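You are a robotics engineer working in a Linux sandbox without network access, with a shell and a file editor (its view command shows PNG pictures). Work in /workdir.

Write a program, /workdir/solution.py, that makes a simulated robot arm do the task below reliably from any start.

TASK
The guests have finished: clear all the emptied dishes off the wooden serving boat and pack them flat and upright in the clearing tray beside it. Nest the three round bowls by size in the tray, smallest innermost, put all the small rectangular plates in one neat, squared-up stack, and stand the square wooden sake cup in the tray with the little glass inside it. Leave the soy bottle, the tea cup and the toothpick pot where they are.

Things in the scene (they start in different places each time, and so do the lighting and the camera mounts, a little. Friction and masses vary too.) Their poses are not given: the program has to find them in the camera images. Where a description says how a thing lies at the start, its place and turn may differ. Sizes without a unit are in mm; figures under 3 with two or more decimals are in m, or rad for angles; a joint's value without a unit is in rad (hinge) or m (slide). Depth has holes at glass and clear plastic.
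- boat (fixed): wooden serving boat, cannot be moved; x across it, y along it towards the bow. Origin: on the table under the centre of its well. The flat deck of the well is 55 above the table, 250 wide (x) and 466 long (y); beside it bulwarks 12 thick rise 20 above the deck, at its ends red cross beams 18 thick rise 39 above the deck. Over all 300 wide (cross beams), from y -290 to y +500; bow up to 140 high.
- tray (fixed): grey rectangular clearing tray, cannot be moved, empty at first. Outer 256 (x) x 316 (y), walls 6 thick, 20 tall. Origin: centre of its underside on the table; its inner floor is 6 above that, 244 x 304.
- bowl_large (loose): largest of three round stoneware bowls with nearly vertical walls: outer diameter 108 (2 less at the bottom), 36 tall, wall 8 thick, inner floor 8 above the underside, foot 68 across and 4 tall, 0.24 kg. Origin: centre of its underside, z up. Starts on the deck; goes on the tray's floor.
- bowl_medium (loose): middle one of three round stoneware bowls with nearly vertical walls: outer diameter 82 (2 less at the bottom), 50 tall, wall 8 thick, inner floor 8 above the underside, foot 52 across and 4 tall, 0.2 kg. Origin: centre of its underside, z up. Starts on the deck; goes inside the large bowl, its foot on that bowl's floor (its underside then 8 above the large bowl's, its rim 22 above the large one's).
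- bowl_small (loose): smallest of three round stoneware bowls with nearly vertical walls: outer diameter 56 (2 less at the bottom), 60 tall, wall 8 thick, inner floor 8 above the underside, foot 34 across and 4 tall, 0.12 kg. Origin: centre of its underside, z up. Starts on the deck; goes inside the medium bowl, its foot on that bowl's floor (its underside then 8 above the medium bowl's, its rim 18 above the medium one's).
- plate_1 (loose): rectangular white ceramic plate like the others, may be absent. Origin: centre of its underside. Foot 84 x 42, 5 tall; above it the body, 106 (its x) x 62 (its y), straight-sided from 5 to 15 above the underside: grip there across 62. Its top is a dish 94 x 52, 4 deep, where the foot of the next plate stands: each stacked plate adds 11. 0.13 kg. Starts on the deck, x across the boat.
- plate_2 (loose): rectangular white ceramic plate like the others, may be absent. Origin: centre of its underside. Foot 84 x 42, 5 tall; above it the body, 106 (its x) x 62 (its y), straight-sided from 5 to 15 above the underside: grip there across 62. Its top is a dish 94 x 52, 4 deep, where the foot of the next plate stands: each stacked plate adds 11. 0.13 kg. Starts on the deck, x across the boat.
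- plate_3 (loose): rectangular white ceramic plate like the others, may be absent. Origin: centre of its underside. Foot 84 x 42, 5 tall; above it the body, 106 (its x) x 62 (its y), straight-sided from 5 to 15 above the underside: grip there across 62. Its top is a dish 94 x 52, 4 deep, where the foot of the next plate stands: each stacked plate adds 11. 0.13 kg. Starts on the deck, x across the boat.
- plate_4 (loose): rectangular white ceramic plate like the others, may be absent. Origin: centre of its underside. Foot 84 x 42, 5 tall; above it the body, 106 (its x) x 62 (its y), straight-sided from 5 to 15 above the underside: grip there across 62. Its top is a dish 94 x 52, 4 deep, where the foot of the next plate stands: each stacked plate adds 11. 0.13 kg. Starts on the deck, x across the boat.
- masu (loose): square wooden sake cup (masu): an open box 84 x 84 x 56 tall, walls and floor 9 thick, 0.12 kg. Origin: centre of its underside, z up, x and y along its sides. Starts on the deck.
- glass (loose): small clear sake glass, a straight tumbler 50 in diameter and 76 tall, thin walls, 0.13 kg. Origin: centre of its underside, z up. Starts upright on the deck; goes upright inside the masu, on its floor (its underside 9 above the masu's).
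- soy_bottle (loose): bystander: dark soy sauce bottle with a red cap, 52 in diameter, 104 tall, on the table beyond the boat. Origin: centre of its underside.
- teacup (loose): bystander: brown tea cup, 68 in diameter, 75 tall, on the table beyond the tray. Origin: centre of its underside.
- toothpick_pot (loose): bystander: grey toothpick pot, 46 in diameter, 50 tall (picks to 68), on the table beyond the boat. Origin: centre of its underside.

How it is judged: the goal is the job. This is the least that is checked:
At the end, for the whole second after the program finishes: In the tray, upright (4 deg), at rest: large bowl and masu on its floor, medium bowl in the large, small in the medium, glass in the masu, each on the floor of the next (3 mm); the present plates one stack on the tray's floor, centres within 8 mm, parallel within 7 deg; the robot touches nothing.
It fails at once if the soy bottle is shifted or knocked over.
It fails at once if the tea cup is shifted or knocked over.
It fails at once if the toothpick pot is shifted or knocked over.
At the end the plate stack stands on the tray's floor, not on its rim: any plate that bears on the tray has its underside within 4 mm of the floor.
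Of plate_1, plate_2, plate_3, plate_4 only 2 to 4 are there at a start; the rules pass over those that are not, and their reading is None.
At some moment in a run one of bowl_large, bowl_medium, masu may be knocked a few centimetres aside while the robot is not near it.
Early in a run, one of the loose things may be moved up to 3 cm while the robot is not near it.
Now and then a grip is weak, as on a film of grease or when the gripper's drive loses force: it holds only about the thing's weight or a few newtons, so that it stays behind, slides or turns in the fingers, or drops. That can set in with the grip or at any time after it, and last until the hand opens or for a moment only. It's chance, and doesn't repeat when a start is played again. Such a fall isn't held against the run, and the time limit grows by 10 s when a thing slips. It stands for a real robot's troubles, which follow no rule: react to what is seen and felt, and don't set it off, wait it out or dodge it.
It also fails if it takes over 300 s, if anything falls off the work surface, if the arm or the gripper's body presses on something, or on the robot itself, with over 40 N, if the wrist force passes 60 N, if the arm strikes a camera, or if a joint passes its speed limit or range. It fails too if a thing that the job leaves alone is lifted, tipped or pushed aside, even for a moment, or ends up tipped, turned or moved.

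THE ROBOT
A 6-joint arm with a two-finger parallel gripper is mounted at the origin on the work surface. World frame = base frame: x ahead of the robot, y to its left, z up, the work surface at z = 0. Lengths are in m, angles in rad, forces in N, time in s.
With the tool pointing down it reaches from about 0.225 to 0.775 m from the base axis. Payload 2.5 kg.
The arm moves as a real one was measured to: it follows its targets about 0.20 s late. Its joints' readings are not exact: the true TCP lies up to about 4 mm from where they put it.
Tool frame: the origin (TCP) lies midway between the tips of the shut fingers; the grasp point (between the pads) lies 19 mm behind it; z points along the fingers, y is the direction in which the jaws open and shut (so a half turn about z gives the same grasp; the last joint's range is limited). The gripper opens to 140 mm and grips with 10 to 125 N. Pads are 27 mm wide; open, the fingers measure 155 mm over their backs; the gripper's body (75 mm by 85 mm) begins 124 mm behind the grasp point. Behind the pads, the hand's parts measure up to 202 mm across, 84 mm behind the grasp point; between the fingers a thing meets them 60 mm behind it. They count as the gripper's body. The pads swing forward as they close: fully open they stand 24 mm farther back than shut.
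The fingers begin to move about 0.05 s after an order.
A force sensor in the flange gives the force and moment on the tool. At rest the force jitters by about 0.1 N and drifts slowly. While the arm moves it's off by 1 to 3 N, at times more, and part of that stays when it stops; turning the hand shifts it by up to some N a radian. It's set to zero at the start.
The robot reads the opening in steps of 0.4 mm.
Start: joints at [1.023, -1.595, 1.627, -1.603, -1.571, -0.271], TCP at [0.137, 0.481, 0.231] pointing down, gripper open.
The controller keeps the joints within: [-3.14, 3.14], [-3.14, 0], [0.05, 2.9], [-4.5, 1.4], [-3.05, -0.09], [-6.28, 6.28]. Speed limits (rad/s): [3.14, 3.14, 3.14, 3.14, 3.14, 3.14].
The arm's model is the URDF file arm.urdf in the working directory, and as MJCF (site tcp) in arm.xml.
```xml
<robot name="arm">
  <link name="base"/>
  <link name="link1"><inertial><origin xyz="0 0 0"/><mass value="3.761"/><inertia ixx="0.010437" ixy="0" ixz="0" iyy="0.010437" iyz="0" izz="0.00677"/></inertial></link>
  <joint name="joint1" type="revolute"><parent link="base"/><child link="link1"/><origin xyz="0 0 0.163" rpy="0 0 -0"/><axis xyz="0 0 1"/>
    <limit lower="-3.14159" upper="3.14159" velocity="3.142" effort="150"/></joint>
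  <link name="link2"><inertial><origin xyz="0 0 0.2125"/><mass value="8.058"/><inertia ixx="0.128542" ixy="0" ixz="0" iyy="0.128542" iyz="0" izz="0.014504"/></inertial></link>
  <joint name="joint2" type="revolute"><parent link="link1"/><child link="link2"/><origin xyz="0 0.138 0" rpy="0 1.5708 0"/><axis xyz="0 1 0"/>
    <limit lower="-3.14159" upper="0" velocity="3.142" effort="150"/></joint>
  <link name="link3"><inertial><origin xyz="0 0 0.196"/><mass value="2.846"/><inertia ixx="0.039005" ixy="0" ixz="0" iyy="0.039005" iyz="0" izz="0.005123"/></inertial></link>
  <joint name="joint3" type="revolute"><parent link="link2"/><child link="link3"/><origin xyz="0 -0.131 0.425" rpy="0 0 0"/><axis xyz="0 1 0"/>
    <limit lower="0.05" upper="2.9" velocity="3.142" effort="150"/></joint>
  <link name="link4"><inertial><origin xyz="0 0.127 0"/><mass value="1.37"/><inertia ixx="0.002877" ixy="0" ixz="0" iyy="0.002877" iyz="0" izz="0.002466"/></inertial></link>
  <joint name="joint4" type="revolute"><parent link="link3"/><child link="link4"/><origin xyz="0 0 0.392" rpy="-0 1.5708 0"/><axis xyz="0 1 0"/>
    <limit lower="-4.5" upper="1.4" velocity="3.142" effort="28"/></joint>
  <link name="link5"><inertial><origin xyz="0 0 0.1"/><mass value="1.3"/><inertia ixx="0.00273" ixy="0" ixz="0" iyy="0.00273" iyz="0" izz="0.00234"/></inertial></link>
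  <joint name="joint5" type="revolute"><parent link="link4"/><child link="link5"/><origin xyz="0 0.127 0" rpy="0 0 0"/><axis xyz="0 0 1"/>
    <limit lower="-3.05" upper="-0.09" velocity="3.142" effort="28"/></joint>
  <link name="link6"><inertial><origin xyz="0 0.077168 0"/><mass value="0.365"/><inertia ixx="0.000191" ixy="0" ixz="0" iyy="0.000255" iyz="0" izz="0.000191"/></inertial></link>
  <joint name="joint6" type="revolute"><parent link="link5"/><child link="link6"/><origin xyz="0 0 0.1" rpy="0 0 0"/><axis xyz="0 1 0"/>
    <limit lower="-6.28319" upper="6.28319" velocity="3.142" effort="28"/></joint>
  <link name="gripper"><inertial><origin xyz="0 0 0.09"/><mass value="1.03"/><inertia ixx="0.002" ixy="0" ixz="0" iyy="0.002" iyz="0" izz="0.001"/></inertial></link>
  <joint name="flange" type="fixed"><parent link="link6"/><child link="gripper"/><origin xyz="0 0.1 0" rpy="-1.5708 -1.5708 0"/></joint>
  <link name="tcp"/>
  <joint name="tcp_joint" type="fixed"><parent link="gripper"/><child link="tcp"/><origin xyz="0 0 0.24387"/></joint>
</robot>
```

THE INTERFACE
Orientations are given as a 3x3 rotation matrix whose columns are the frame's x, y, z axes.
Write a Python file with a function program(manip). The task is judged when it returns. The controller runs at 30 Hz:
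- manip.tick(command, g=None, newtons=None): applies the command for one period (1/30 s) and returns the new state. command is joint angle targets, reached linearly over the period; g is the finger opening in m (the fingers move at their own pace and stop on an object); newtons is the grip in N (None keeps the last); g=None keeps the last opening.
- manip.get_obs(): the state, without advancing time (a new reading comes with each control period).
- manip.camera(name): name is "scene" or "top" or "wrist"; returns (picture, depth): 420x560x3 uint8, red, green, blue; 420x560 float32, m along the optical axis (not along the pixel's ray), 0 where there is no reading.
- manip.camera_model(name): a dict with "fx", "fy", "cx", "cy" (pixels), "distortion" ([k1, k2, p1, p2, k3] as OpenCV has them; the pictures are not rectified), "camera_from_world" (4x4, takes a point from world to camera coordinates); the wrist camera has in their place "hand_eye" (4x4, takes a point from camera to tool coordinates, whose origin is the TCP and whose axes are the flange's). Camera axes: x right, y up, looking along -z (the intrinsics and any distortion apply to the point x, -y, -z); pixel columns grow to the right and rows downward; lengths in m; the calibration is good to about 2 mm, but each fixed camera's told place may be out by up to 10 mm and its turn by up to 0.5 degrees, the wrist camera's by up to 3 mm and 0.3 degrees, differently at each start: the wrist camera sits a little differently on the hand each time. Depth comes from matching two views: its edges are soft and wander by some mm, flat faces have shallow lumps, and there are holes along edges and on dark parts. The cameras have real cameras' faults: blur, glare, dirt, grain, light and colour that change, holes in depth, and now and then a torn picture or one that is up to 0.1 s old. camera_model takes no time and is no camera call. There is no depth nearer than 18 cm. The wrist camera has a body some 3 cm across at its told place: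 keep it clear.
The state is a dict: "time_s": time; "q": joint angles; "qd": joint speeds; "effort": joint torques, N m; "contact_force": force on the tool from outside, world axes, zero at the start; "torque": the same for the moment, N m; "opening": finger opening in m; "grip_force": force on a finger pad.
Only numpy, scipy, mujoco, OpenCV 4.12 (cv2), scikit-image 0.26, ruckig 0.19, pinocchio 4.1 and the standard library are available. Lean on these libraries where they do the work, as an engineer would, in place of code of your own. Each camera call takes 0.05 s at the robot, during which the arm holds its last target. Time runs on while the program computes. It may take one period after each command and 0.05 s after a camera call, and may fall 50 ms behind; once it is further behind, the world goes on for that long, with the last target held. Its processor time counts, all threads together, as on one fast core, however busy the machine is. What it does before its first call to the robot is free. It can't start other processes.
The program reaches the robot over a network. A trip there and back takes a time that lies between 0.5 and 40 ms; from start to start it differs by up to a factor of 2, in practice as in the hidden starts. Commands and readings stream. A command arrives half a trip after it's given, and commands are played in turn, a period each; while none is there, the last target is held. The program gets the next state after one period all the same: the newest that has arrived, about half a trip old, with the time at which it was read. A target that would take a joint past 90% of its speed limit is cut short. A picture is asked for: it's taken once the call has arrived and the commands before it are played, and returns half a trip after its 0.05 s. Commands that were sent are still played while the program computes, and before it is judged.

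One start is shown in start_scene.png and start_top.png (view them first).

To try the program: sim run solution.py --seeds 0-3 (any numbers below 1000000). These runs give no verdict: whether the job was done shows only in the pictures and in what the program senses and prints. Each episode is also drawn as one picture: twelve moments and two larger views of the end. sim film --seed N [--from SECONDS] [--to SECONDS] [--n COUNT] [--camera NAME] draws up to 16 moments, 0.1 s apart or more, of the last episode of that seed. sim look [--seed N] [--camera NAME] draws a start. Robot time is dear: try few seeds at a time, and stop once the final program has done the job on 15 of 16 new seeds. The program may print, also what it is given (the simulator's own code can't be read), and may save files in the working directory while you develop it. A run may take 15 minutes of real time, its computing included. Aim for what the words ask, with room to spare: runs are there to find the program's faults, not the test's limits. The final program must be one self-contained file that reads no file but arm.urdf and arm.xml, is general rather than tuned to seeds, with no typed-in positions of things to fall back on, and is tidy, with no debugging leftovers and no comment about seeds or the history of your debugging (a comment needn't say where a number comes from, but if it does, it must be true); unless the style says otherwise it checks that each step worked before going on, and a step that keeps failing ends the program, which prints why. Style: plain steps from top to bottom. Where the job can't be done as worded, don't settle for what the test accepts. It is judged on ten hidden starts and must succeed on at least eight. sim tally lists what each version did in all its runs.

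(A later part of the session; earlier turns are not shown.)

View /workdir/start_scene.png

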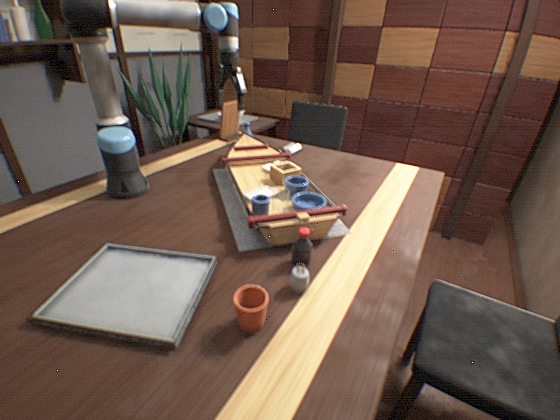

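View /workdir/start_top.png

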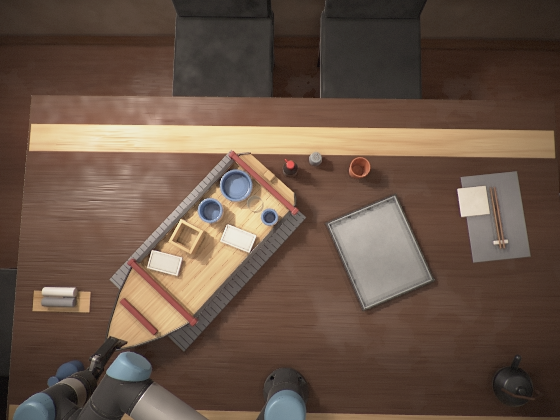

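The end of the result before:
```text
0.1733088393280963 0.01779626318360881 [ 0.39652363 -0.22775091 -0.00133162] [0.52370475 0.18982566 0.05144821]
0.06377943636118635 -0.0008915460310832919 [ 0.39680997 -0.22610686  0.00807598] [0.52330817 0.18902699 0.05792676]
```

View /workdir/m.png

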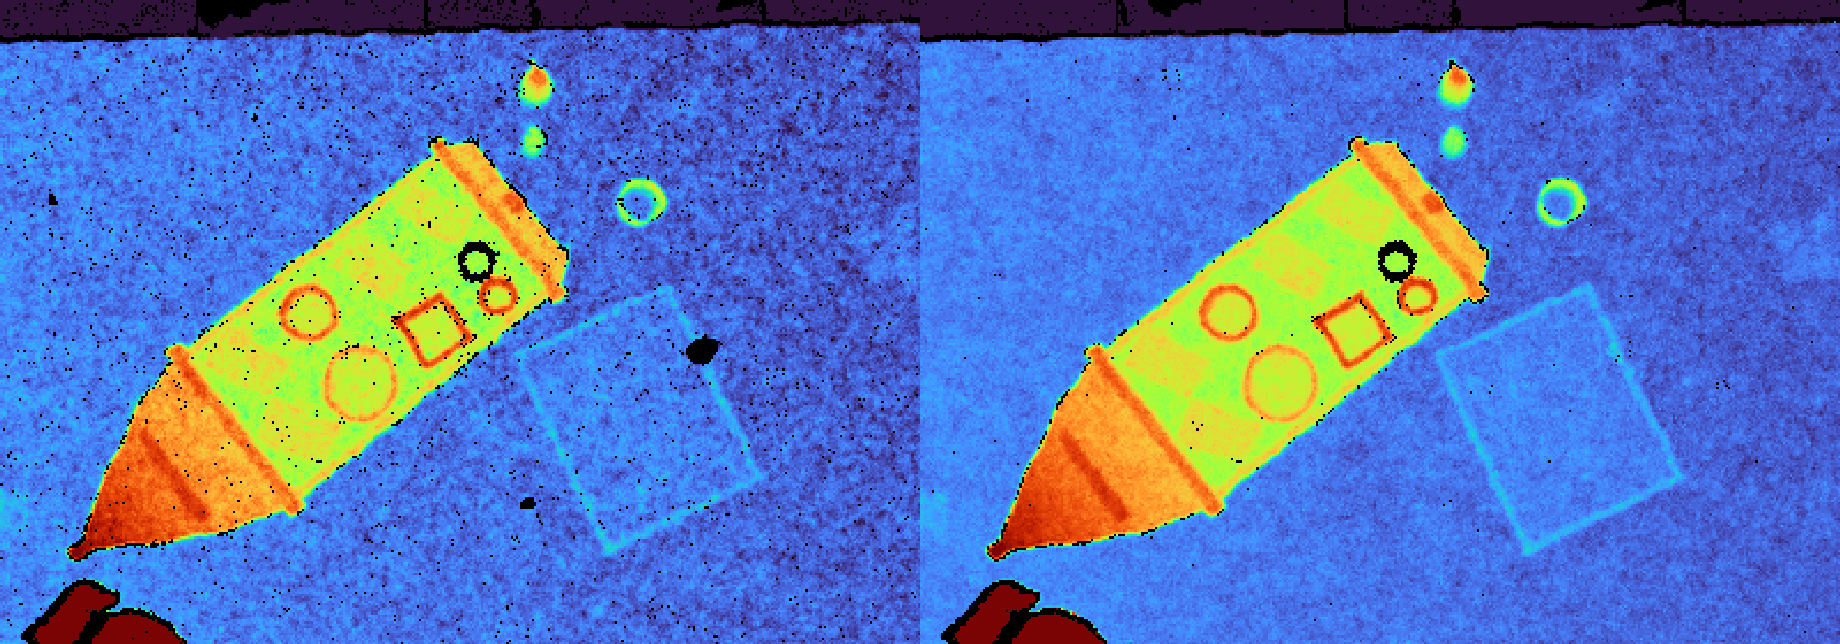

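```bash
cd /workdir; cat > base.py <<'E'
import cv2
import mujoco
import numpy as np
from scipy.spatial.transform import Rotation
cv2.setNumThreads(1)
DT=1/30
def down(yaw):
    c,s=np.cos(yaw),np.sin(yaw)
    return np.array([[c,s,0],[s,-c,0],[0,0,-1.]])
def rot2(a):
    return np.array([[np.cos(a),-np.sin(a)],[np.sin(a),np.cos(a)]])
class Arm:
    def __init__(s,m):
        s.m=m; s.model=mujoco.MjModel.from_xml_path('arm.xml'); s.data=mujoco.MjData(s.model)
        s.obs=m.get_obs(); s.q=np.array(s.obs['q'])
    def fk(s,q):
        s.data.qpos[:]=q; mujoco.mj_kinematics(s.model,s.data)
        return s.data.site_xpos[0].copy(), s.data.site_xmat[0].reshape(3,3).copy()
    def ik(s,p,R,q):
        q=q.copy(); J=np.zeros((6,6))
        for _ in range(30):
            p0,R0=s.fk(q)
            e=np.r_[p-p0,cv2.Rodrigues(R@R0.T)[0].ravel()]
            if np.abs(e).max()<1e-6: break
            mujoco.mj_comPos(s.model,s.data); mujoco.mj_jacSite(s.model,s.data,J[:3],J[3:],0)
            d=np.linalg.solve(J.T@J+1e-6*np.eye(6),J.T@e); q+=d*min(1,.4/np.abs(d).max())
        return q
    def tick(s,q=None,g=None,n=None):
        if q is not None: s.q=q
        s.obs=s.m.tick(s.q,g,n); return s.obs
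    def wait(s,t,g=None,n=None):
        for _ in range(round(t/DT)): s.tick(None,g,n)
    def move(s,p,R,v=.35,log=None):
        p0,R0=s.fk(s.q); w=Rotation.from_matrix(R@R0.T).as_rotvec(); d=np.linalg.norm(p-p0)
        T=max(1.875*d/v,np.sqrt(5.8*d/1.2),1.875*np.linalg.norm(w)/1.8,.2); n=int(np.ceil(T/DT))
        for i in range(1,n+1):
            u=i/n; u=u**3*(10-15*u+6*u*u)
            s.tick(s.ik(p0+u*(p-p0),cv2.Rodrigues(u*w)[0]@R0,s.q))
            if log is not None: log.append((s.q,s.obs))
def rays(mod):
    K=np.array([[mod['fx'],0,mod['cx']],[0,mod['fy'],mod['cy']],[0,0,1]])
    uv=np.stack(np.meshgrid(np.arange(560.),np.arange(420.)),-1).reshape(-1,1,2)
    n=cv2.undistortPoints(uv,K,np.array(mod['distortion'])).reshape(420,560,2)
    return np.dstack([n[...,0],-n[...,1],-np.ones((420,560))])
def meand(ds):
    ds=np.array(ds); n=(ds>0).sum(0); return np.where(n>len(ds)/2,ds.sum(0)/np.maximum(n,1),np.nan)
def hmap(P,lo,hi,cell):
    sh=np.ceil((np.array(hi)-lo)/cell).astype(int); ij=np.floor((P[:,:2]-lo)/cell).astype(int)
    ok=((ij>=0)&(ij<sh)).all(1); k=ij[ok,1]*sh[0]+ij[ok,0]
    n=np.bincount(k,minlength=sh.prod()); z=np.bincount(k,P[ok,2],sh.prod())
    return (z/np.where(n,n,np.nan)).reshape(sh[1],sh[0]).astype('f4')
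def match(H,cell,lo,kern,half,angs):
    g=np.arange(-round(half/cell),round(half/cell)+1)*cell; X,Y=np.meshgrid(g,g); best=(-9e9,)
    for a in angs:
        k=kern(X*np.cos(a)+Y*np.sin(a),-X*np.sin(a)+Y*np.cos(a)).astype('f4')
        _,v,_,ij=cv2.minMaxLoc(cv2.filter2D(H,-1,k,borderType=cv2.BORDER_CONSTANT))
        if v>best[0]: best=(v,lo+(np.array(ij)+.5)*cell,a)
    return best
def contrast(a,b): return a/a.sum()-b/b.sum()
def fixtures(mod,ds):
    T=np.linalg.inv(mod['camera_from_world']); P=((rays(mod)*meand(ds)[...,None])@T[:3,:3].T+T[:3,3]).reshape(-1,3)
    P=P[(P[:,0]>0)&(P[:,0]<.95)&(abs(P[:,1])<.75)&(P[:,2]<.2)&(P[:,2]>-.05)]
    A=np.c_[P[:,:2],np.ones(len(P))]; c=np.array([0,0,np.median(P[:,2])])
    for t in (.02,.01,.005):
        k=abs(P[:,2]-A@c)<t; c=np.linalg.lstsq(A[k],P[k,2],rcond=None)[0]
    P[:,2]-=A@c; lo=np.array([0,-.75]); H=hmap(P,lo,(.95,.75),.005); H=np.nan_to_num(H)
    def kb(x,y):
        x=abs(x); y=abs(y)
        return contrast((x<.137)&(x>.1)&(y<.24),(x>.145)&(x<.18)&(y<.22))+contrast((x<.15)&(abs(y-.242)<.009),(x<.12)&(abs(y-.222)<.009))
    b=match(np.clip(H,0,.095),.005,lo,kb,.31,np.radians(np.arange(0,180,2)))
    def kt(x,y):
        d=np.maximum(abs(x)-.125,abs(y)-.155); return contrast(abs(d)<.005,(abs(d)>.008)&(abs(d)<.018))
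    t=match(np.clip(H,0,.015),.005,lo,kt,.23,np.radians(np.arange(0,180,2)))
    return b,t
E
cat > p1.py <<'E'
import pickle,os
def program(m):
    a=Arm(m); D={'mods':{c:m.camera_model(c) for c in ('top','wrist','scene')},'views':[],'log':[]}
    D['top']=[m.camera('top') for _ in range(10)]
    b,t=fixtures(D['mods']['top'],[f[1] for f in D['top']]); print(b,t); D['b']=b;D['t']=t
    p,R=a.fk(a.q); a.move(p+[0,0,.07],R)
    def look(xy,z,yaw):
        R=down(yaw); p=np.r_[xy,z]-R@[.0695,-.0139,0]
        a.move(p,R,log=D['log'])
        for _ in range(15): a.tick(); D['log'].append((a.q,a.obs))
        D['views'].append((a.obs['q'],[m.camera('wrist') for _ in range(3)]))
    yb=b[2] if np.cos(b[2])>0 else b[2]-np.pi
    ax=rot2(yb)
    look(b[1],.28,yb)
    for y in (.15,0,-.15): look(b[1]+ax@[0,y],.18,yb)
    look(b[1],.18,yb+1.57); look(b[1],.18,yb+3.14); look(b[1],.18,yb+1.57);look(b[1],.25,yb)
    yt=t[2] if np.cos(t[2])>0 else t[2]-np.pi
    look(t[1],.25,yt)
    for g in (.12,.1,.08,.06,.04,0):
        a.wait(.7,g); D['views'].append((a.obs['q'],[m.camera('wrist') for _ in range(1)])); print(a.obs['opening'],a.obs['grip_force'])
    pickle.dump(D,open('data/p1_%d.pkl'%int(b[1][0]*1e4+b[1][1]*1e6),'wb'))
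E
cat base.py p1.py > probe1.py; sim run probe1.py --seeds 1-3; ls data
```

```text
seed 1: stopped at 27.90 s: the program stopped with an error, or used up its computing time (27.9 s, 1.93 s of it while the program computed)
  peaks (forces smoothed over 0.04 s; joint_speed as a share of its limit): {'wrist_N': 1.25, 'joint_speed': 0.53}
  printed:
    Traceback (most recent call last):
      File "/workdir/probe1.py", line 95, in program
        pickle.dump(D,open('data/p1_%d.pkl'%int(b[1][0]*1e4+b[1][1]*1e6),'wb'))
        ~~~~~~~~~~~^^^^^^^^^^^^^^^^^^^^^^^^^^^^^^^^^^^^^^^^^^^^^^^^^^^^^^^^^^^^
    OSError: [Errno 27] File too large
    (0.09237110614776611, array([0.5425, 0.1725]), np.float64(0.6632251157578453)) (0.008721348829567432, array([ 0.3975, -0.2225]), np.float64(1.9896753472735358))
    0.119879 0.0
    0.099963 0.0
    0.080047 0.0
    0.060131 0.0
    0.039832 0.0
    0.0 0.0
seed 2: stopped at 28.18 s: the program stopped with an error, or used up its computing time (28.18 s, 1.62 s of it while the program computed)
  peaks (forces smoothed over 0.04 s; joint_speed as a share of its limit): {'wrist_N': 1.24, 'joint_speed': 0.53}
  printed:
    Traceback (most recent call last):
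      File "/workdir/probe1.py", line 95, in program
        pickle.dump(D,open('data/p1_%d.pkl'%int(b[1][0]*1e4+b[1][1]*1e6),'wb'))
        ~~~~~~~~~~~^^^^^^^^^^^^^^^^^^^^^^^^^^^^^^^^^^^^^^^^^^^^^^^^^^^^^^^^^^^^
    OSError: [Errno 27] File too large
    (0.08896107226610184, array([0.4925, 0.2075]), np.float64(0.8028514559173916)) (0.008378488942980766, array([ 0.3675, -0.3975]), np.float64(1.8849555921538759))
    0.119879 0.0
    0.099963 0.0
    0.080047 0.0
    0.060131 0.0
    0.039832 0.0
    0.0 0.0
seed 3: stopped at 27.52 s: the program stopped with an error, or used up its computing time (27.52 s, 1.8 s of it while the program computed)
  peaks (forces smoothed over 0.04 s; joint_speed as a share of its limit): {'wrist_N': 1.24, 'joint_speed': 0.55}
  printed:
    Traceback (most recent call last):
      File "/workdir/probe1.py", line 95, in program
        pickle.dump(D,open('data/p1_%d.pkl'%int(b[1][0]*1e4+b[1][1]*1e6),'wb'))
        ~~~~~~~~~~~^^^^^^^^^^^^^^^^^^^^^^^^^^^^^^^^^^^^^^^^^^^^^^^^^^^^^^^^^^^^
    OSError: [Errno 27] File too large
    (0.08843791484832764, array([0.4675, 0.2725]), np.float64(0.6632251157578453)) (0.008571476675570011, array([ 0.5775, -0.2525]), np.float64(1.8849555921538759))
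    0.119879 0.0
    0.099963 0.0
    0.080047 0.0
    0.060131 0.0
    0.039832 0.0
    0.0 0.0
seed 1 drawn, picture: /workdir/pics/film_4_1.png
seed 2 drawn, picture: /workdir/pics/film_4_2.png
seed 3 drawn, picture: /workdir/pics/film_4_3.png
3 run
p0.pkl
p1_177925.pkl
p1_212425.pkl
p1_277174.pkl
```

```bash
cd /workdir; ls -la data; rm data/p1_*; python3 - <<'E'
s=open('p1.py').read()
i=s.index("    pickle.dump")
s=s[:i]+'''    tag='data/s%d'%int(b[1][0]*1e4+b[1][1]*1e6)
    for i,v in enumerate(D.pop('views')): pickle.dump(v,open(tag+'_v%02d.pkl'%i,'wb'))
    pickle.dump([(f[0],f[1].astype('f2')) for f in D.pop('top')],open(tag+'_top.pkl','wb'))
    pickle.dump(D,open(tag+'.pkl','wb'))
'''
open('p1.py','w').write(s)
E
cat base.py p1.py > probe1.py; sim run probe1.py --seeds 1-2 | grep -v '^    0'; ls data
cat > t2.py <<'E'
import pickle,sys,glob
from base import *
tag=sys.argv[1]; D=pickle.load(open(tag+'.pkl','rb'))
class M:
    def get_obs(s): return {'q':np.zeros(6)}
a=Arm(M()); mod=D['mods']['wrist']; r=rays(mod); out=[]
for i in map(int,sys.argv[2:]):
    q,fr=pickle.load(open(tag+'_v%02d.pkl'%i,'rb')); p,R=a.fk(q); T=np.eye(4);T[:3,:3]=R;T[:3,3]=p;T=T@mod['hand_eye']
    dp=fr[0][1]; P=(r*dp[...,None])@T[:3,:3].T+T[:3,3]
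    cm=cv2.applyColorMap(np.uint8(np.clip((P[...,2]+.01)/.14,0,1)*255),cv2.COLORMAP_TURBO); cm[dp==0]=0
    out.append(np.vstack([fr[0][0][...,::-1],cm]))
cv2.imwrite('m.png',np.hstack(out))
E
python3 t2.py data/s177925 0 3 8; cp m.png m1.png; python3 t2.py data/s212425 0 3 8
```

View /workdir/m1.png

View /workdir/m.png

```text
total 211092
drwxr-xr-x 2 agent agent     4096 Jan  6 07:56 .
drwxr-xr-x 4 agent agent     4096 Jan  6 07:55 ..
-rw-r--r-- 1 agent agent 14819592 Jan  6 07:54 p0.pkl
-rw-r--r-- 1 agent agent 67108864 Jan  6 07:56 p1_177925.pkl
-rw-r--r-- 1 agent agent 67108864 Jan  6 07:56 p1_212425.pkl
-rw-r--r-- 1 agent agent 67108864 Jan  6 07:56 p1_277174.pkl
seed 1: ran (29.17 s, 1.91 s of it while the program computed)
  peaks (forces smoothed over 0.04 s; joint_speed as a share of its limit): {'wrist_N': 1.25, 'joint_speed': 0.53}
  printed:
    (0.09231065213680267, array([0.5425, 0.1725]), np.float64(0.6632251157578453)) (0.008930394425988197, array([ 0.3975, -0.2225]), np.float64(1.9896753472735358))
seed 2: ran (29.0 s, 1.13 s of it while the program computed)
  peaks (forces smoothed over 0.04 s; joint_speed as a share of its limit): {'wrist_N': 1.24, 'joint_speed': 0.53}
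  printed:
    (0.0880211889743805, array([0.4925, 0.2075]), np.float64(0.8028514559173916)) (0.008426672779023647, array([ 0.3675, -0.3975]), np.float64(1.8849555921538759))
seed 1 drawn, picture: /workdir/pics/film_6_1.png
seed 2 drawn, picture: /workdir/pics/film_6_2.png
2 run
p0.pkl
s177925.pkl
s177925_top.pkl
s177925_v00.pkl
s177925_v01.pkl
s177925_v02.pkl
s177925_v03.pkl
s177925_v04.pkl
s177925_v05.pkl
s177925_v06.pkl
s177925_v07.pkl
s177925_v08.pkl
s177925_v09.pkl
s177925_v10.pkl
s177925_v11.pkl
s177925_v12.pkl
s177925_v13.pkl
s177925_v14.pkl
s212425.pkl
s212425_top.pkl
s212425_v00.pkl
s212425_v01.pkl
s212425_v02.pkl
s212425_v03.pkl
s212425_v04.pkl
s212425_v05.pkl
s212425_v06.pkl
s212425_v07.pkl
s212425_v08.pkl
s212425_v09.pkl
s212425_v10.pkl
s212425_v11.pkl
s212425_v12.pkl
s212425_v13.pkl
s212425_v14.pkl
```

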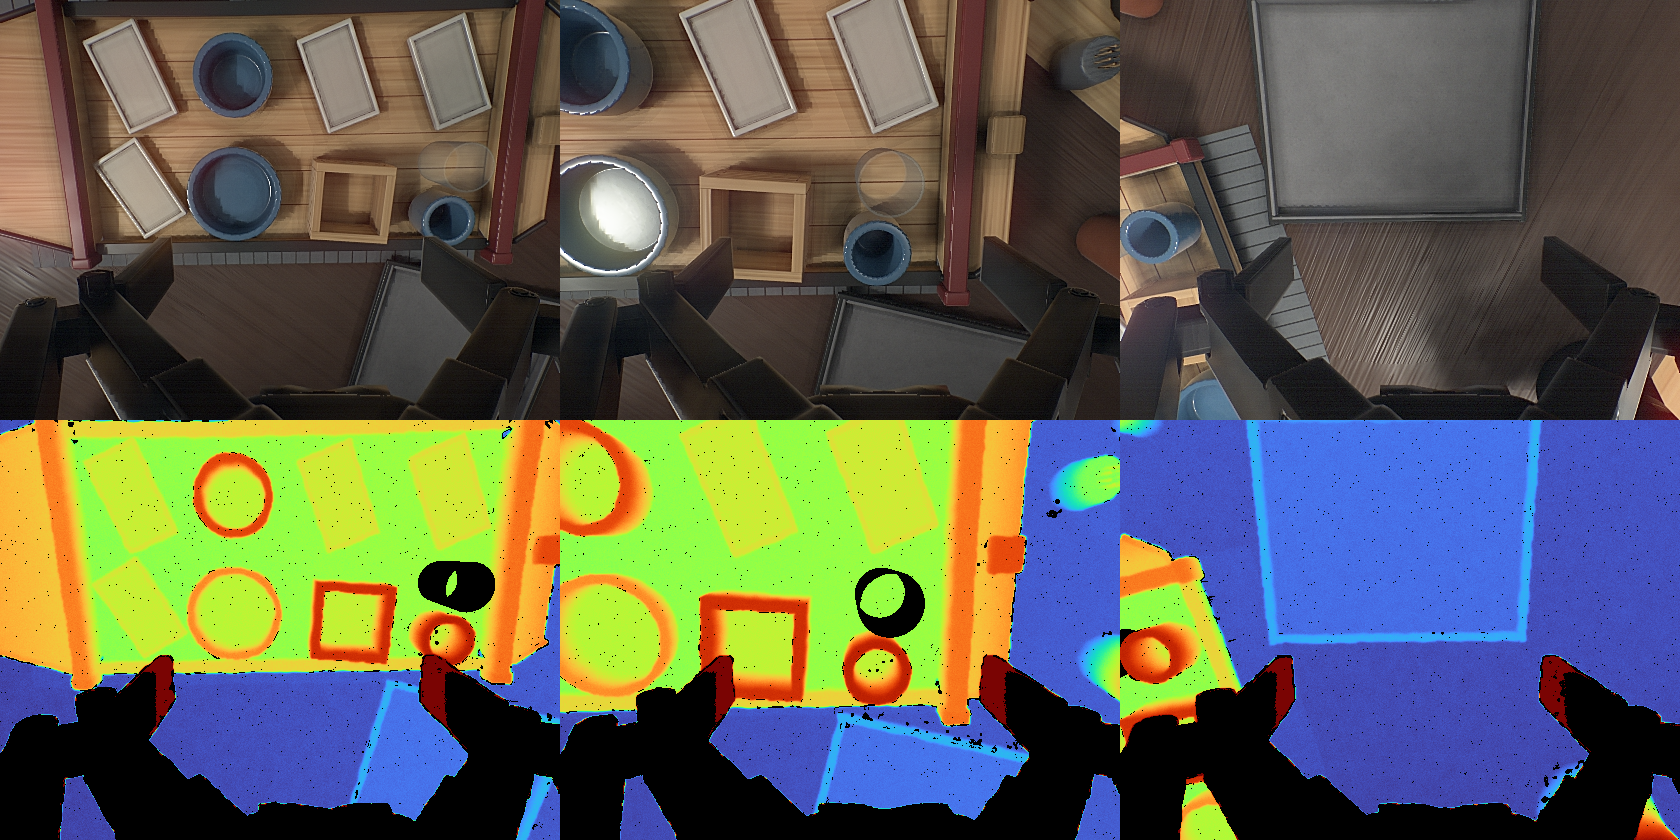

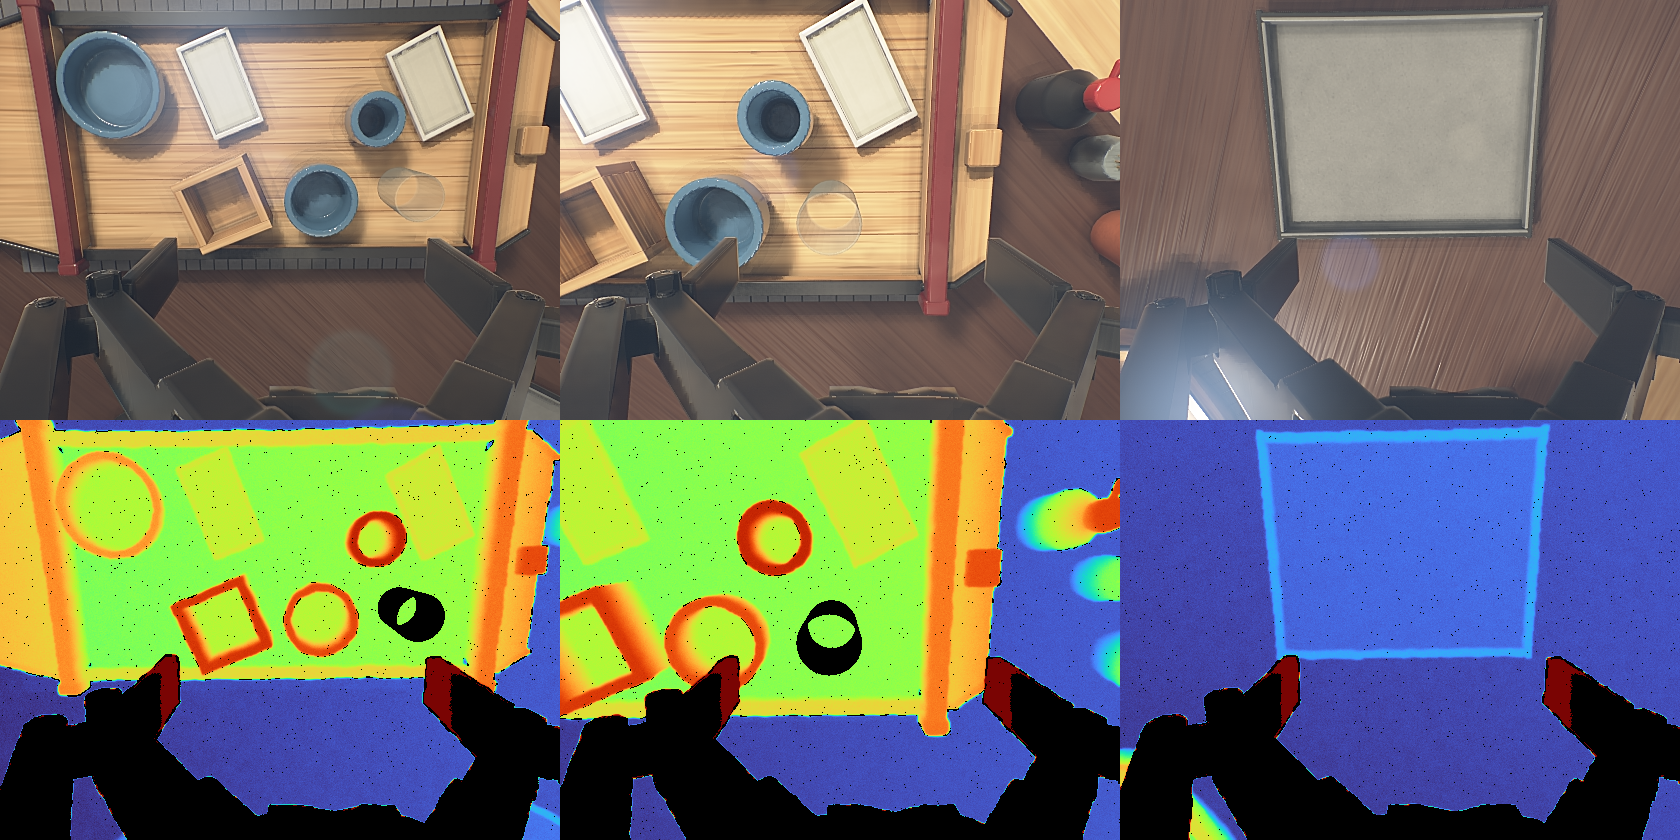

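```bash
cd /workdir; cat > t3.py <<'E'
import pickle,sys,glob
from base import *
np.set_printoptions(precision=2,suppress=True,linewidth=160)
class M:
    def get_obs(s): return {'q':np.zeros(6)}
a=Arm(M())
for tag in ['data/s177925','data/s212425']:
  D=pickle.load(open(tag+'.pkl','rb')); mod=D['mods']['wrist']; r=rays(mod); print(mod['hand_eye']*1000)
  ims=[]
  for i in range(15):
    q,fr=pickle.load(open(tag+'_v%02d.pkl'%i,'rb')); p,R=a.fk(q); T=np.eye(4);T[:3,:3]=R;T[:3,3]=p;T=T@mod['hand_eye']
    if i<9:
      dp=meand([f[1] for f in fr]); P=((r*dp[...,None])@T[:3,:3].T+T[:3,3]).reshape(-1,3)
      for z in ((0,.055) if i<8 else (0,.006)):
        Q=P[abs(P[:,2]-z)<.008]; A=np.c_[Q[:,:2]-T[:2,3],np.ones(len(Q))]; c=np.array([0,0,np.median(Q[:,2])])
        for t in (.004,.002,.002): k=abs(Q[:,2]-A@c)<t; c=np.linalg.lstsq(A[k],Q[k,2],rcond=None)[0]
        print(i,z,c*1000,k.sum(),round((Q[k,2]-A[k]@c).std()*1000,2),end=' | ')
      print()
    if i>=8:
      T=mod['hand_eye']; dp=fr[0][1]; P=((r*dp[...,None])@T[:3,:3].T+T[:3,3])[(dp>0)&(dp<.26)]*1000
      s=''
      for sg in (-1,1):
        Q=P[P[:,1]*sg>0]
        if len(Q): s+=f'x {np.percentile(Q[:,0],[1,99])} y {np.percentile(Q[:,1],[2,50,98])} z {np.percentile(Q[:,2],[1,99])} | '
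      print(i,s); 
      cm=cv2.applyColorMap(np.uint8(np.clip((dp-.17)/.08,0,1)*255),cv2.COLORMAP_TURBO); cm[dp==0]=0
      if i in(10,12,14): ims.append(np.vstack([fr[0][0][...,::-1],cm]))
  L=D['log']; e=np.array([a.fk(o['q'])[0]-a.fk(q)[0] for q,o in L])*1000
  ch=[i for i in range(1,len(L)-1) if (L[i][0]==L[i+1][0]).all() and not (L[i][0]==L[i-1][0]).all()]
  for i in ch: print(np.linalg.norm(e[i:i+16],axis=1),e[i+15],L[i+15][1]['contact_force'])
cv2.imwrite('m.png',np.hstack(ims))
E
python3 t3.py
```

View /workdir/m.png

View /workdir/pics/film_6_2.png

```text
[[  -0.33  977.76  209.73   69.54]
 [1000.      0.45   -0.52  -13.86]
 [  -0.6   209.73 -977.76 -224.32]
 [   0.      0.      0.   1000.  ]]
0 0 [ 7.07 -1.86  3.34] 36379 0.63 | 0 0.055 [ 5.77 -3.14 57.71] 40042 0.59 | 
1 0 [ 7.25 -0.74  3.04] 32320 0.53 | 1 0.055 [ 5.81 -1.34 57.67] 37429 0.51 | 
2 0 [ 8.07 -0.86  3.62] 23685 0.55 | 2 0.055 [ 5.43 -3.18 57.68] 54341 0.5 | 
3 0 [ 5.59 -3.49  3.36] 37804 0.55 | 3 0.055 [ 4.95 -4.44 57.96] 45327 0.5 | 
4 0 [ 7.86 -4.38  2.66] 66929 0.58 | 4 0.055 [ 7.71 -3.97 57.47] 42257 0.5 | 
5 0 [ 6.62 -3.3   3.69] 33341 0.55 | 5 0.055 [ 8.9  -1.08 57.83] 54853 0.51 | 
6 0 [ 7.86 -4.35  2.67] 66958 0.58 | 6 0.055 [ 7.71 -3.99 57.48] 42323 0.5 | 
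7 0 [ 7.49 -1.51  3.46] 31088 0.61 | 7 0.055 [ 5.8  -3.02 57.69] 45611 0.56 | 
8 0 [ 3.31 -5.04  2.62] 103173 0.61 | 8 0.006 [ 3.31 -5.04  2.62] 103173 0.61 | 
8 x [-69.21  12.22] y [-112.21  -72.76  -72.05] z [-57.11   7.11] | x [-55.76  12.33] y [66.48 67.45 96.65] z [-57.19   8.2 ] | 
9 x [-57.21  12.07] y [-115.33  -62.8   -62.24] z [-56.88  14.11] | x [-65.94  12.31] y [56.78 57.55 96.41] z [-56.25   6.08] | 
10 x [-74.06  12.41] y [-93.09 -52.82 -52.18] z [-56.18   5.7 ] | x [-60.49  12.45] y [46.82 47.45 95.14] z [-56.77   9.03] | 
11 x [-76.39  11.93] y [-103.1   -43.15  -42.48] z [-55.87  11.21] | x [-70.36  12.56] y [36.79 37.44 78.54] z [-56.59   5.4 ] | 
12 x [-71.23  12.68] y [-73.65 -33.9  -32.48] z [-55.06  10.96] | x [-65.52  12.44] y [26.83 27.5  78.05] z [-57.12  17.83] | 
13 x [-92.21  12.57] y [-74.75 -24.95 -22.53] z [-57.04  21.59] | x [-61.05  12.54] y [16.79 17.46 75.94] z [-56.1   12.39] | 
14 x [-99.26  12.75] y [-116.36   -6.03   -0.27] z [-59.33  11.79] | x [-71.69  12.46] y [ 0.12  3.84 93.56] z [-55.77  14.93] | 
[3.34 2.48 1.82 1.32 0.95 0.69 0.5  0.35 0.26 0.18 0.13 0.09 0.07 0.06 0.03 0.03] [-0.01  0.02  0.01] [-3.5  -0.19 -0.15]
[16.94 12.7   9.37  6.84  4.97  3.62  2.63  1.86  1.33  0.95  0.68  0.48  0.35  0.25  0.17  0.14] [ 0.08 -0.08  0.08] [-1.86 -1.18  0.54]
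[18.05 13.57 10.05  7.36  5.35  3.86  2.78  2.    1.43  1.02  0.74  0.53  0.38  0.27  0.19  0.14] [-0.08  0.11 -0.01] [-2.69 -0.05 -0.18]
[17.99 13.52 10.01  7.32  5.32  3.85  2.77  1.99  1.4   1.02  0.74  0.53  0.38  0.27  0.19  0.14] [-0.09  0.1  -0.01] [-2.19  0.22 -0.22]
[3.17 2.35 1.72 1.25 0.91 0.64 0.46 0.34 0.23 0.16 0.13 0.09 0.06 0.05 0.04 0.03] [-0.01 -0.02 -0.01] [2.16 3.86 0.52]
[2.52 1.87 1.37 1.   0.73 0.51 0.37 0.27 0.18 0.14 0.09 0.07 0.05 0.03 0.03 0.02] [ 0.   -0.02 -0.01] [-3.19  8.59 -0.43]
[2.51 1.86 1.37 1.   0.71 0.52 0.36 0.25 0.19 0.13 0.09 0.07 0.06 0.03 0.03 0.02] [-0.    0.02 -0.  ] [2.33 5.08 0.25]
[3.09 2.3  1.69 1.24 0.9  0.65 0.46 0.34 0.26 0.17 0.13 0.09 0.07 0.05 0.03 0.03] [ 0.02  0.   -0.01] [-2.12 -0.4  -1.02]
[5.68 4.22 3.1  2.26 1.63 1.17 0.85 0.61 0.44 0.31 0.23 0.17 0.11 0.08 0.06 0.04] [ 0.02  0.04 -0.01] [-6.9   6.04  0.33]
[[  -0.33  977.76  209.73   69.54]
 [1000.      0.45   -0.52  -13.86]
 [  -0.6   209.73 -977.76 -224.32]
 [   0.      0.      0.   1000.  ]]
0 0 [10.3  -2.3   1.97] 49363 0.62 | 0 0.055 [ 9.34 -4.09 56.29] 49149 0.56 | 
1 0 [10.33 -1.64  1.61] 31699 0.52 | 1 0.055 [ 9.44 -2.27 56.3 ] 54777 0.48 | 
2 0 [10.28 -2.83  1.9 ] 28132 0.52 | 2 0.055 [ 9.1  -4.37 56.36] 74168 0.49 | 
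3 0 [ 9.1  -4.69  1.96] 52141 0.52 | 3 0.055 [ 8.69 -5.64 56.69] 55738 0.49 | 
4 0 [ 9.08 -0.05  1.32] 74076 0.57 | 4 0.055 [ 8.9  -0.24 56.2 ] 45462 0.5 | 
5 0 [ 4.54 -0.96  2.17] 36289 0.56 | 5 0.055 [ 5.54  0.83 56.58] 68831 0.49 | 
6 0 [ 9.05 -0.07  1.32] 74136 0.57 | 6 0.055 [ 8.92 -0.26 56.2 ] 45480 0.5 | 
7 0 [10.24 -2.7   1.89] 38833 0.59 | 7 0.055 [ 9.48 -4.07 56.31] 55670 0.54 | 
8 0 [-1.74 -8.37  1.68] 122330 0.55 | 8 0.006 [-1.73 -8.32  1.68] 121685 0.55 | 
8 x [-74.55  11.39] y [-132.12  -70.3   -69.41] z [-56.64   7.15] | x [-35.44  11.1 ] y [69.19 70.12 95.27] z [-56.99   2.37] | 
9 x [-88.2   11.42] y [-108.42  -60.42  -59.61] z [-56.46  11.58] | x [-66.69  11.07] y [ 59.26  60.13 108.2 ] z [-56.86   9.38] | 
10 x [-76.32  11.6 ] y [-97.02 -50.29 -49.64] z [-55.6   11.58] | x [-36.19  11.37] y [49.46 50.17 92.84] z [-56.71  11.64] | 
11 x [-53.73  11.64] y [-83.4  -40.46 -39.64] z [-55.23   9.35] | x [-51.18  11.49] y [39.47 40.26 79.55] z [-56.53  16.13] | 
12 x [-64.03  11.46] y [-70.17 -31.77 -29.97] z [-55.71  13.32] | x [-43.15  11.68] y [29.45 30.2  68.74] z [-56.28  15.22] | 
13 x [-72.46  11.48] y [-62.   -22.37 -19.81] z [-57.14  13.61] | x [-46.3   11.48] y [19.46 20.29 56.45] z [-56.07  18.62] | 
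14 x [-80.65  11.94] y [-67.38  -5.05  -0.21] z [-60.64  15.03] | x [-80.38  12.04] y [ 0.17  4.5  49.2 ] z [-57.9   18.49] | 
[3.99 2.96 2.17 1.58 1.14 0.82 0.59 0.42 0.31 0.22 0.16 0.11 0.07 0.05 0.04 0.03] [-0.02  0.02 -0.  ] [-0.84 -0.66  0.28]
[16.95 12.71  9.39  6.87  4.98  3.61  2.64  1.88  1.35  0.95  0.69  0.49  0.35  0.25  0.18  0.13] [ 0.08 -0.07  0.08] [ 0.01 -0.92  0.25]
[18.09 13.62 10.08  7.4   5.38  3.89  2.8   2.02  1.44  1.04  0.73  0.52  0.38  0.27  0.2   0.13] [-0.09  0.1  -0.01] [-0.22 -1.12 -0.43]
[18.02 13.56 10.04  7.36  5.35  3.87  2.78  1.98  1.44  1.03  0.74  0.53  0.38  0.28  0.19  0.14] [-0.1   0.09 -0.01] [-0.7  -1.01 -0.92]
[3.16 2.36 1.73 1.26 0.91 0.65 0.47 0.34 0.24 0.16 0.12 0.1  0.06 0.04 0.03 0.01] [-0.   -0.01  0.  ] [ 0.26  0.67 -0.19]
[2.52 1.88 1.38 1.   0.73 0.52 0.38 0.27 0.2  0.13 0.09 0.08 0.05 0.04 0.03 0.02] [-0.   -0.02 -0.  ] [-2.32  1.62 -0.3 ]
[2.51 1.87 1.36 1.   0.71 0.52 0.38 0.27 0.19 0.13 0.09 0.07 0.05 0.04 0.03 0.01] [ 0.    0.01 -0.  ] [-0.38  1.25 -0.5 ]
[3.1  2.31 1.71 1.24 0.9  0.65 0.47 0.34 0.26 0.18 0.13 0.09 0.07 0.04 0.04 0.03] [ 0.02  0.01 -0.01] [ 0.35 -0.66 -0.28]
[3.5  2.59 1.9  1.39 1.   0.72 0.52 0.38 0.27 0.18 0.13 0.1  0.07 0.05 0.03 0.03] [ 0.01  0.03 -0.  ] [-3.37  0.44  0.31]
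```

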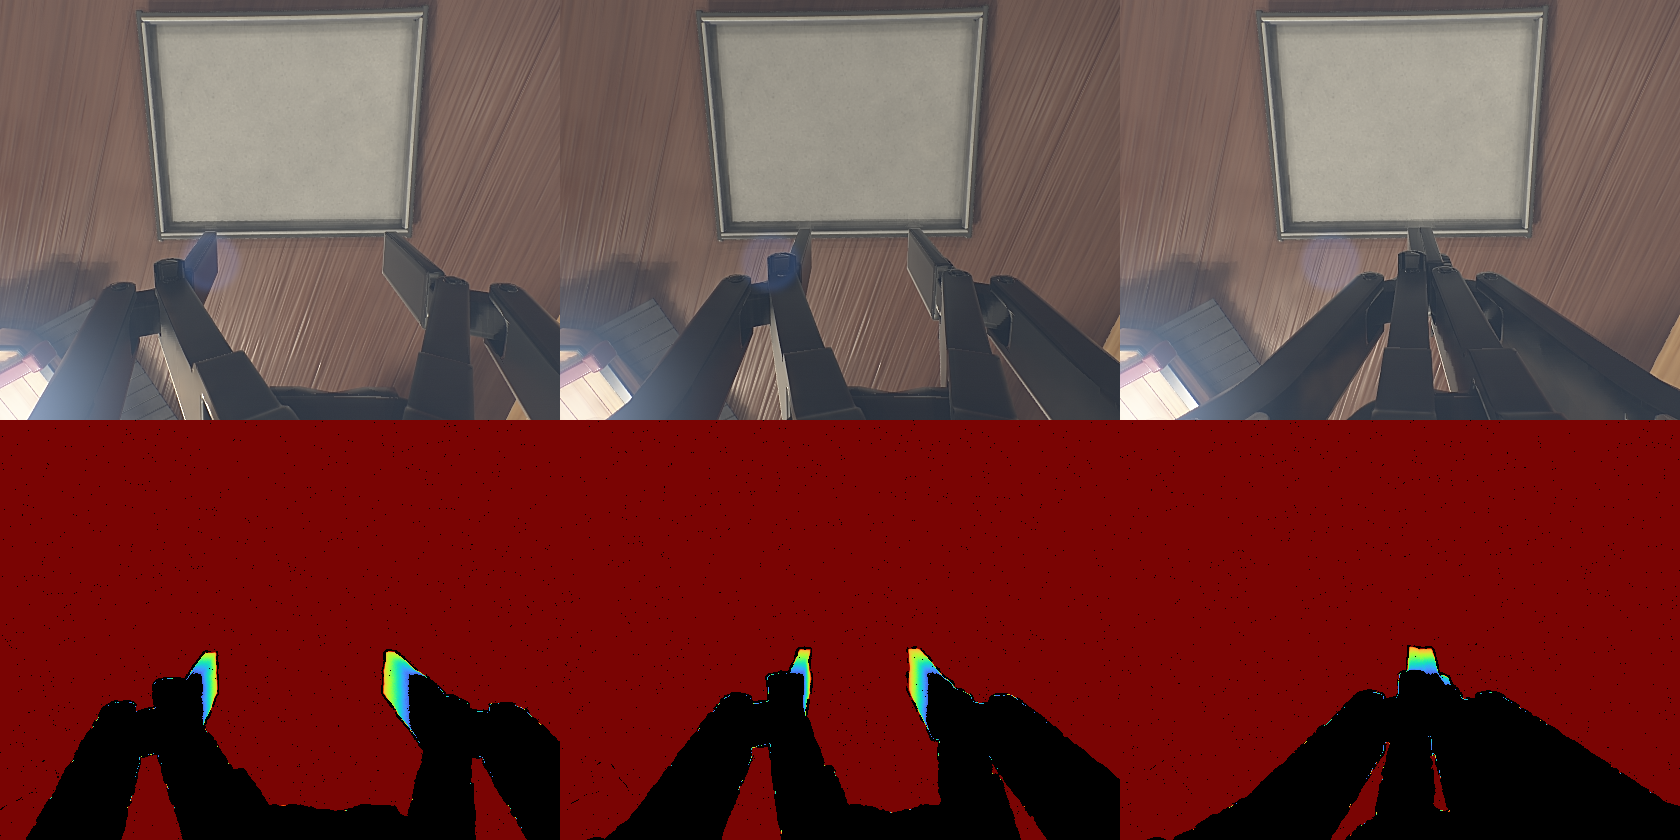

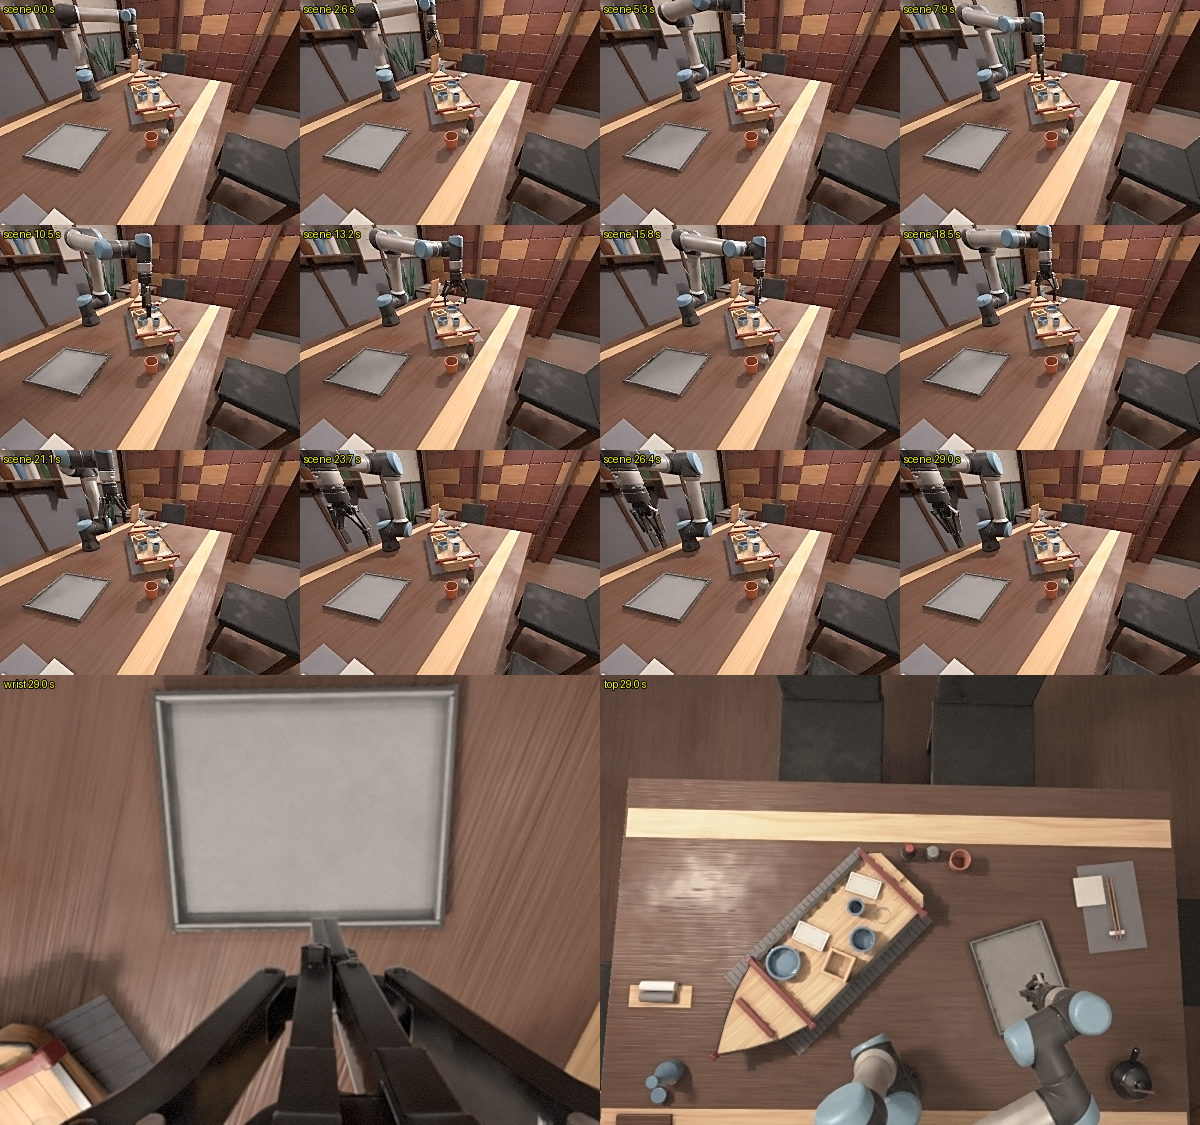

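```bash
cd /workdir; cat > t4.py <<'E'
import pickle,sys,glob
from base import *
np.set_printoptions(precision=2,suppress=True,linewidth=160)
rows=[]
for tag in ['data/s177925','data/s212425']:
  D=pickle.load(open(tag+'.pkl','rb')); mod=D['mods']['wrist']; r=rays(mod); T=mod['hand_eye']
  img=np.full((400,1600,3),255,'u1')
  for i in list(range(0,9,2))+[9,10,11,12,13]:
    q,fr=pickle.load(open(tag+'_v%02d.pkl'%i,'rb'))
    w={9:120,10:100,11:80,12:60,13:40}.get(i,140)
    dp=meand([f[1] for f in fr]); P=((r*dp[...,None])@T[:3,:3].T+T[:3,3])[(dp<.26)]*1000
    o=[]
    for n,sg in enumerate((-1,1)):
      Q=P[(abs(P[:,1]*sg-w/2)<12)&(abs(P[:,0])<20)&(P[:,2]<5)]; y=np.median(Q[(Q[:,0]<8)&(Q[:,2]<-30),1]); F=Q[abs(Q[:,1]-y)<1]
      o+=[y,*np.percentile(F[:,0],[2,98]),np.percentile(F[:,2],98)]
      if i==0:
        for p in Q: 
          c=(0,0,255) if abs(p[1]-y)<1 else (0,0,0)
          cv2.circle(img,(int(200+n*800+p[0]*6),int(380+p[2]*6)),1,c,-1); cv2.circle(img,(int(600+n*800+(p[1]-y)*6),int(380+p[2]*6)),1,c,-1)
    print(i,w,np.array(o))
  rows.append(img)
cv2.imwrite('m.png',np.vstack(rows))
E
python3 t4.py
```

View /workdir/m.png

```text
0 140 [-72.76 -12.7   11.66 -27.76  67.17 -12.52  11.72 -28.22]
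2 140 [-72.65 -13.1   11.51 -27.77  67.18 -12.67  11.59 -27.86]
4 140 [-72.66 -12.86  11.64 -27.08  67.21 -12.61  11.64 -27.75]
6 140 [-72.68 -13.07  11.48 -27.33  67.15 -12.71  11.51 -28.  ]
8 140 [-72.66 -12.38  11.55 -27.29  67.2  -12.76  11.51 -28.17]
9 120 [-62.64 -12.49  11.58 -20.12  57.35 -12.72  11.67 -20.36]
10 100 [-52.58 -12.36  11.82 -16.45  47.35 -12.62  12.09 -15.25]
11 80 [-42.76 -12.76  11.51 -11.99  37.32 -12.85  11.95 -11.54]
12 60 [-32.97 -13.09  12.23  -3.62  27.32 -12.7   11.82  -8.3 ]
13 40 [-22.93 -17.05  12.12   0.28  17.24 -12.88  12.08  -8.29]
0 140 [-70.22 -13.12  10.93 -25.66  69.99 -14.11  10.33 -26.63]
2 140 [-70.17 -13.5   10.79 -25.93  69.99 -14.31  10.43 -26.99]
4 140 [-70.19 -13.48  10.83 -26.14  70.01 -14.14  10.33 -26.79]
6 140 [-70.21 -13.32  10.81 -25.48  69.96 -14.03  10.41 -27.11]
8 140 [-70.15 -13.33  10.78 -26.32  69.98 -13.93  10.43 -26.98]
9 120 [-60.22 -13.52  11.01 -19.82  59.98 -13.93  10.47 -19.82]
10 100 [-50.05 -13.25  10.9  -16.15  49.97 -13.68  10.98 -14.68]
11 80 [-40.03 -13.1   10.69 -13.42  39.99 -13.66  10.77  -9.99]
12 60 [-30.15 -13.02  10.71  -3.72  29.96 -13.88  10.89  -7.87]
13 40 [-20.19 -14.31  11.22   3.01  19.87 -13.96  10.7   -6.35]
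```

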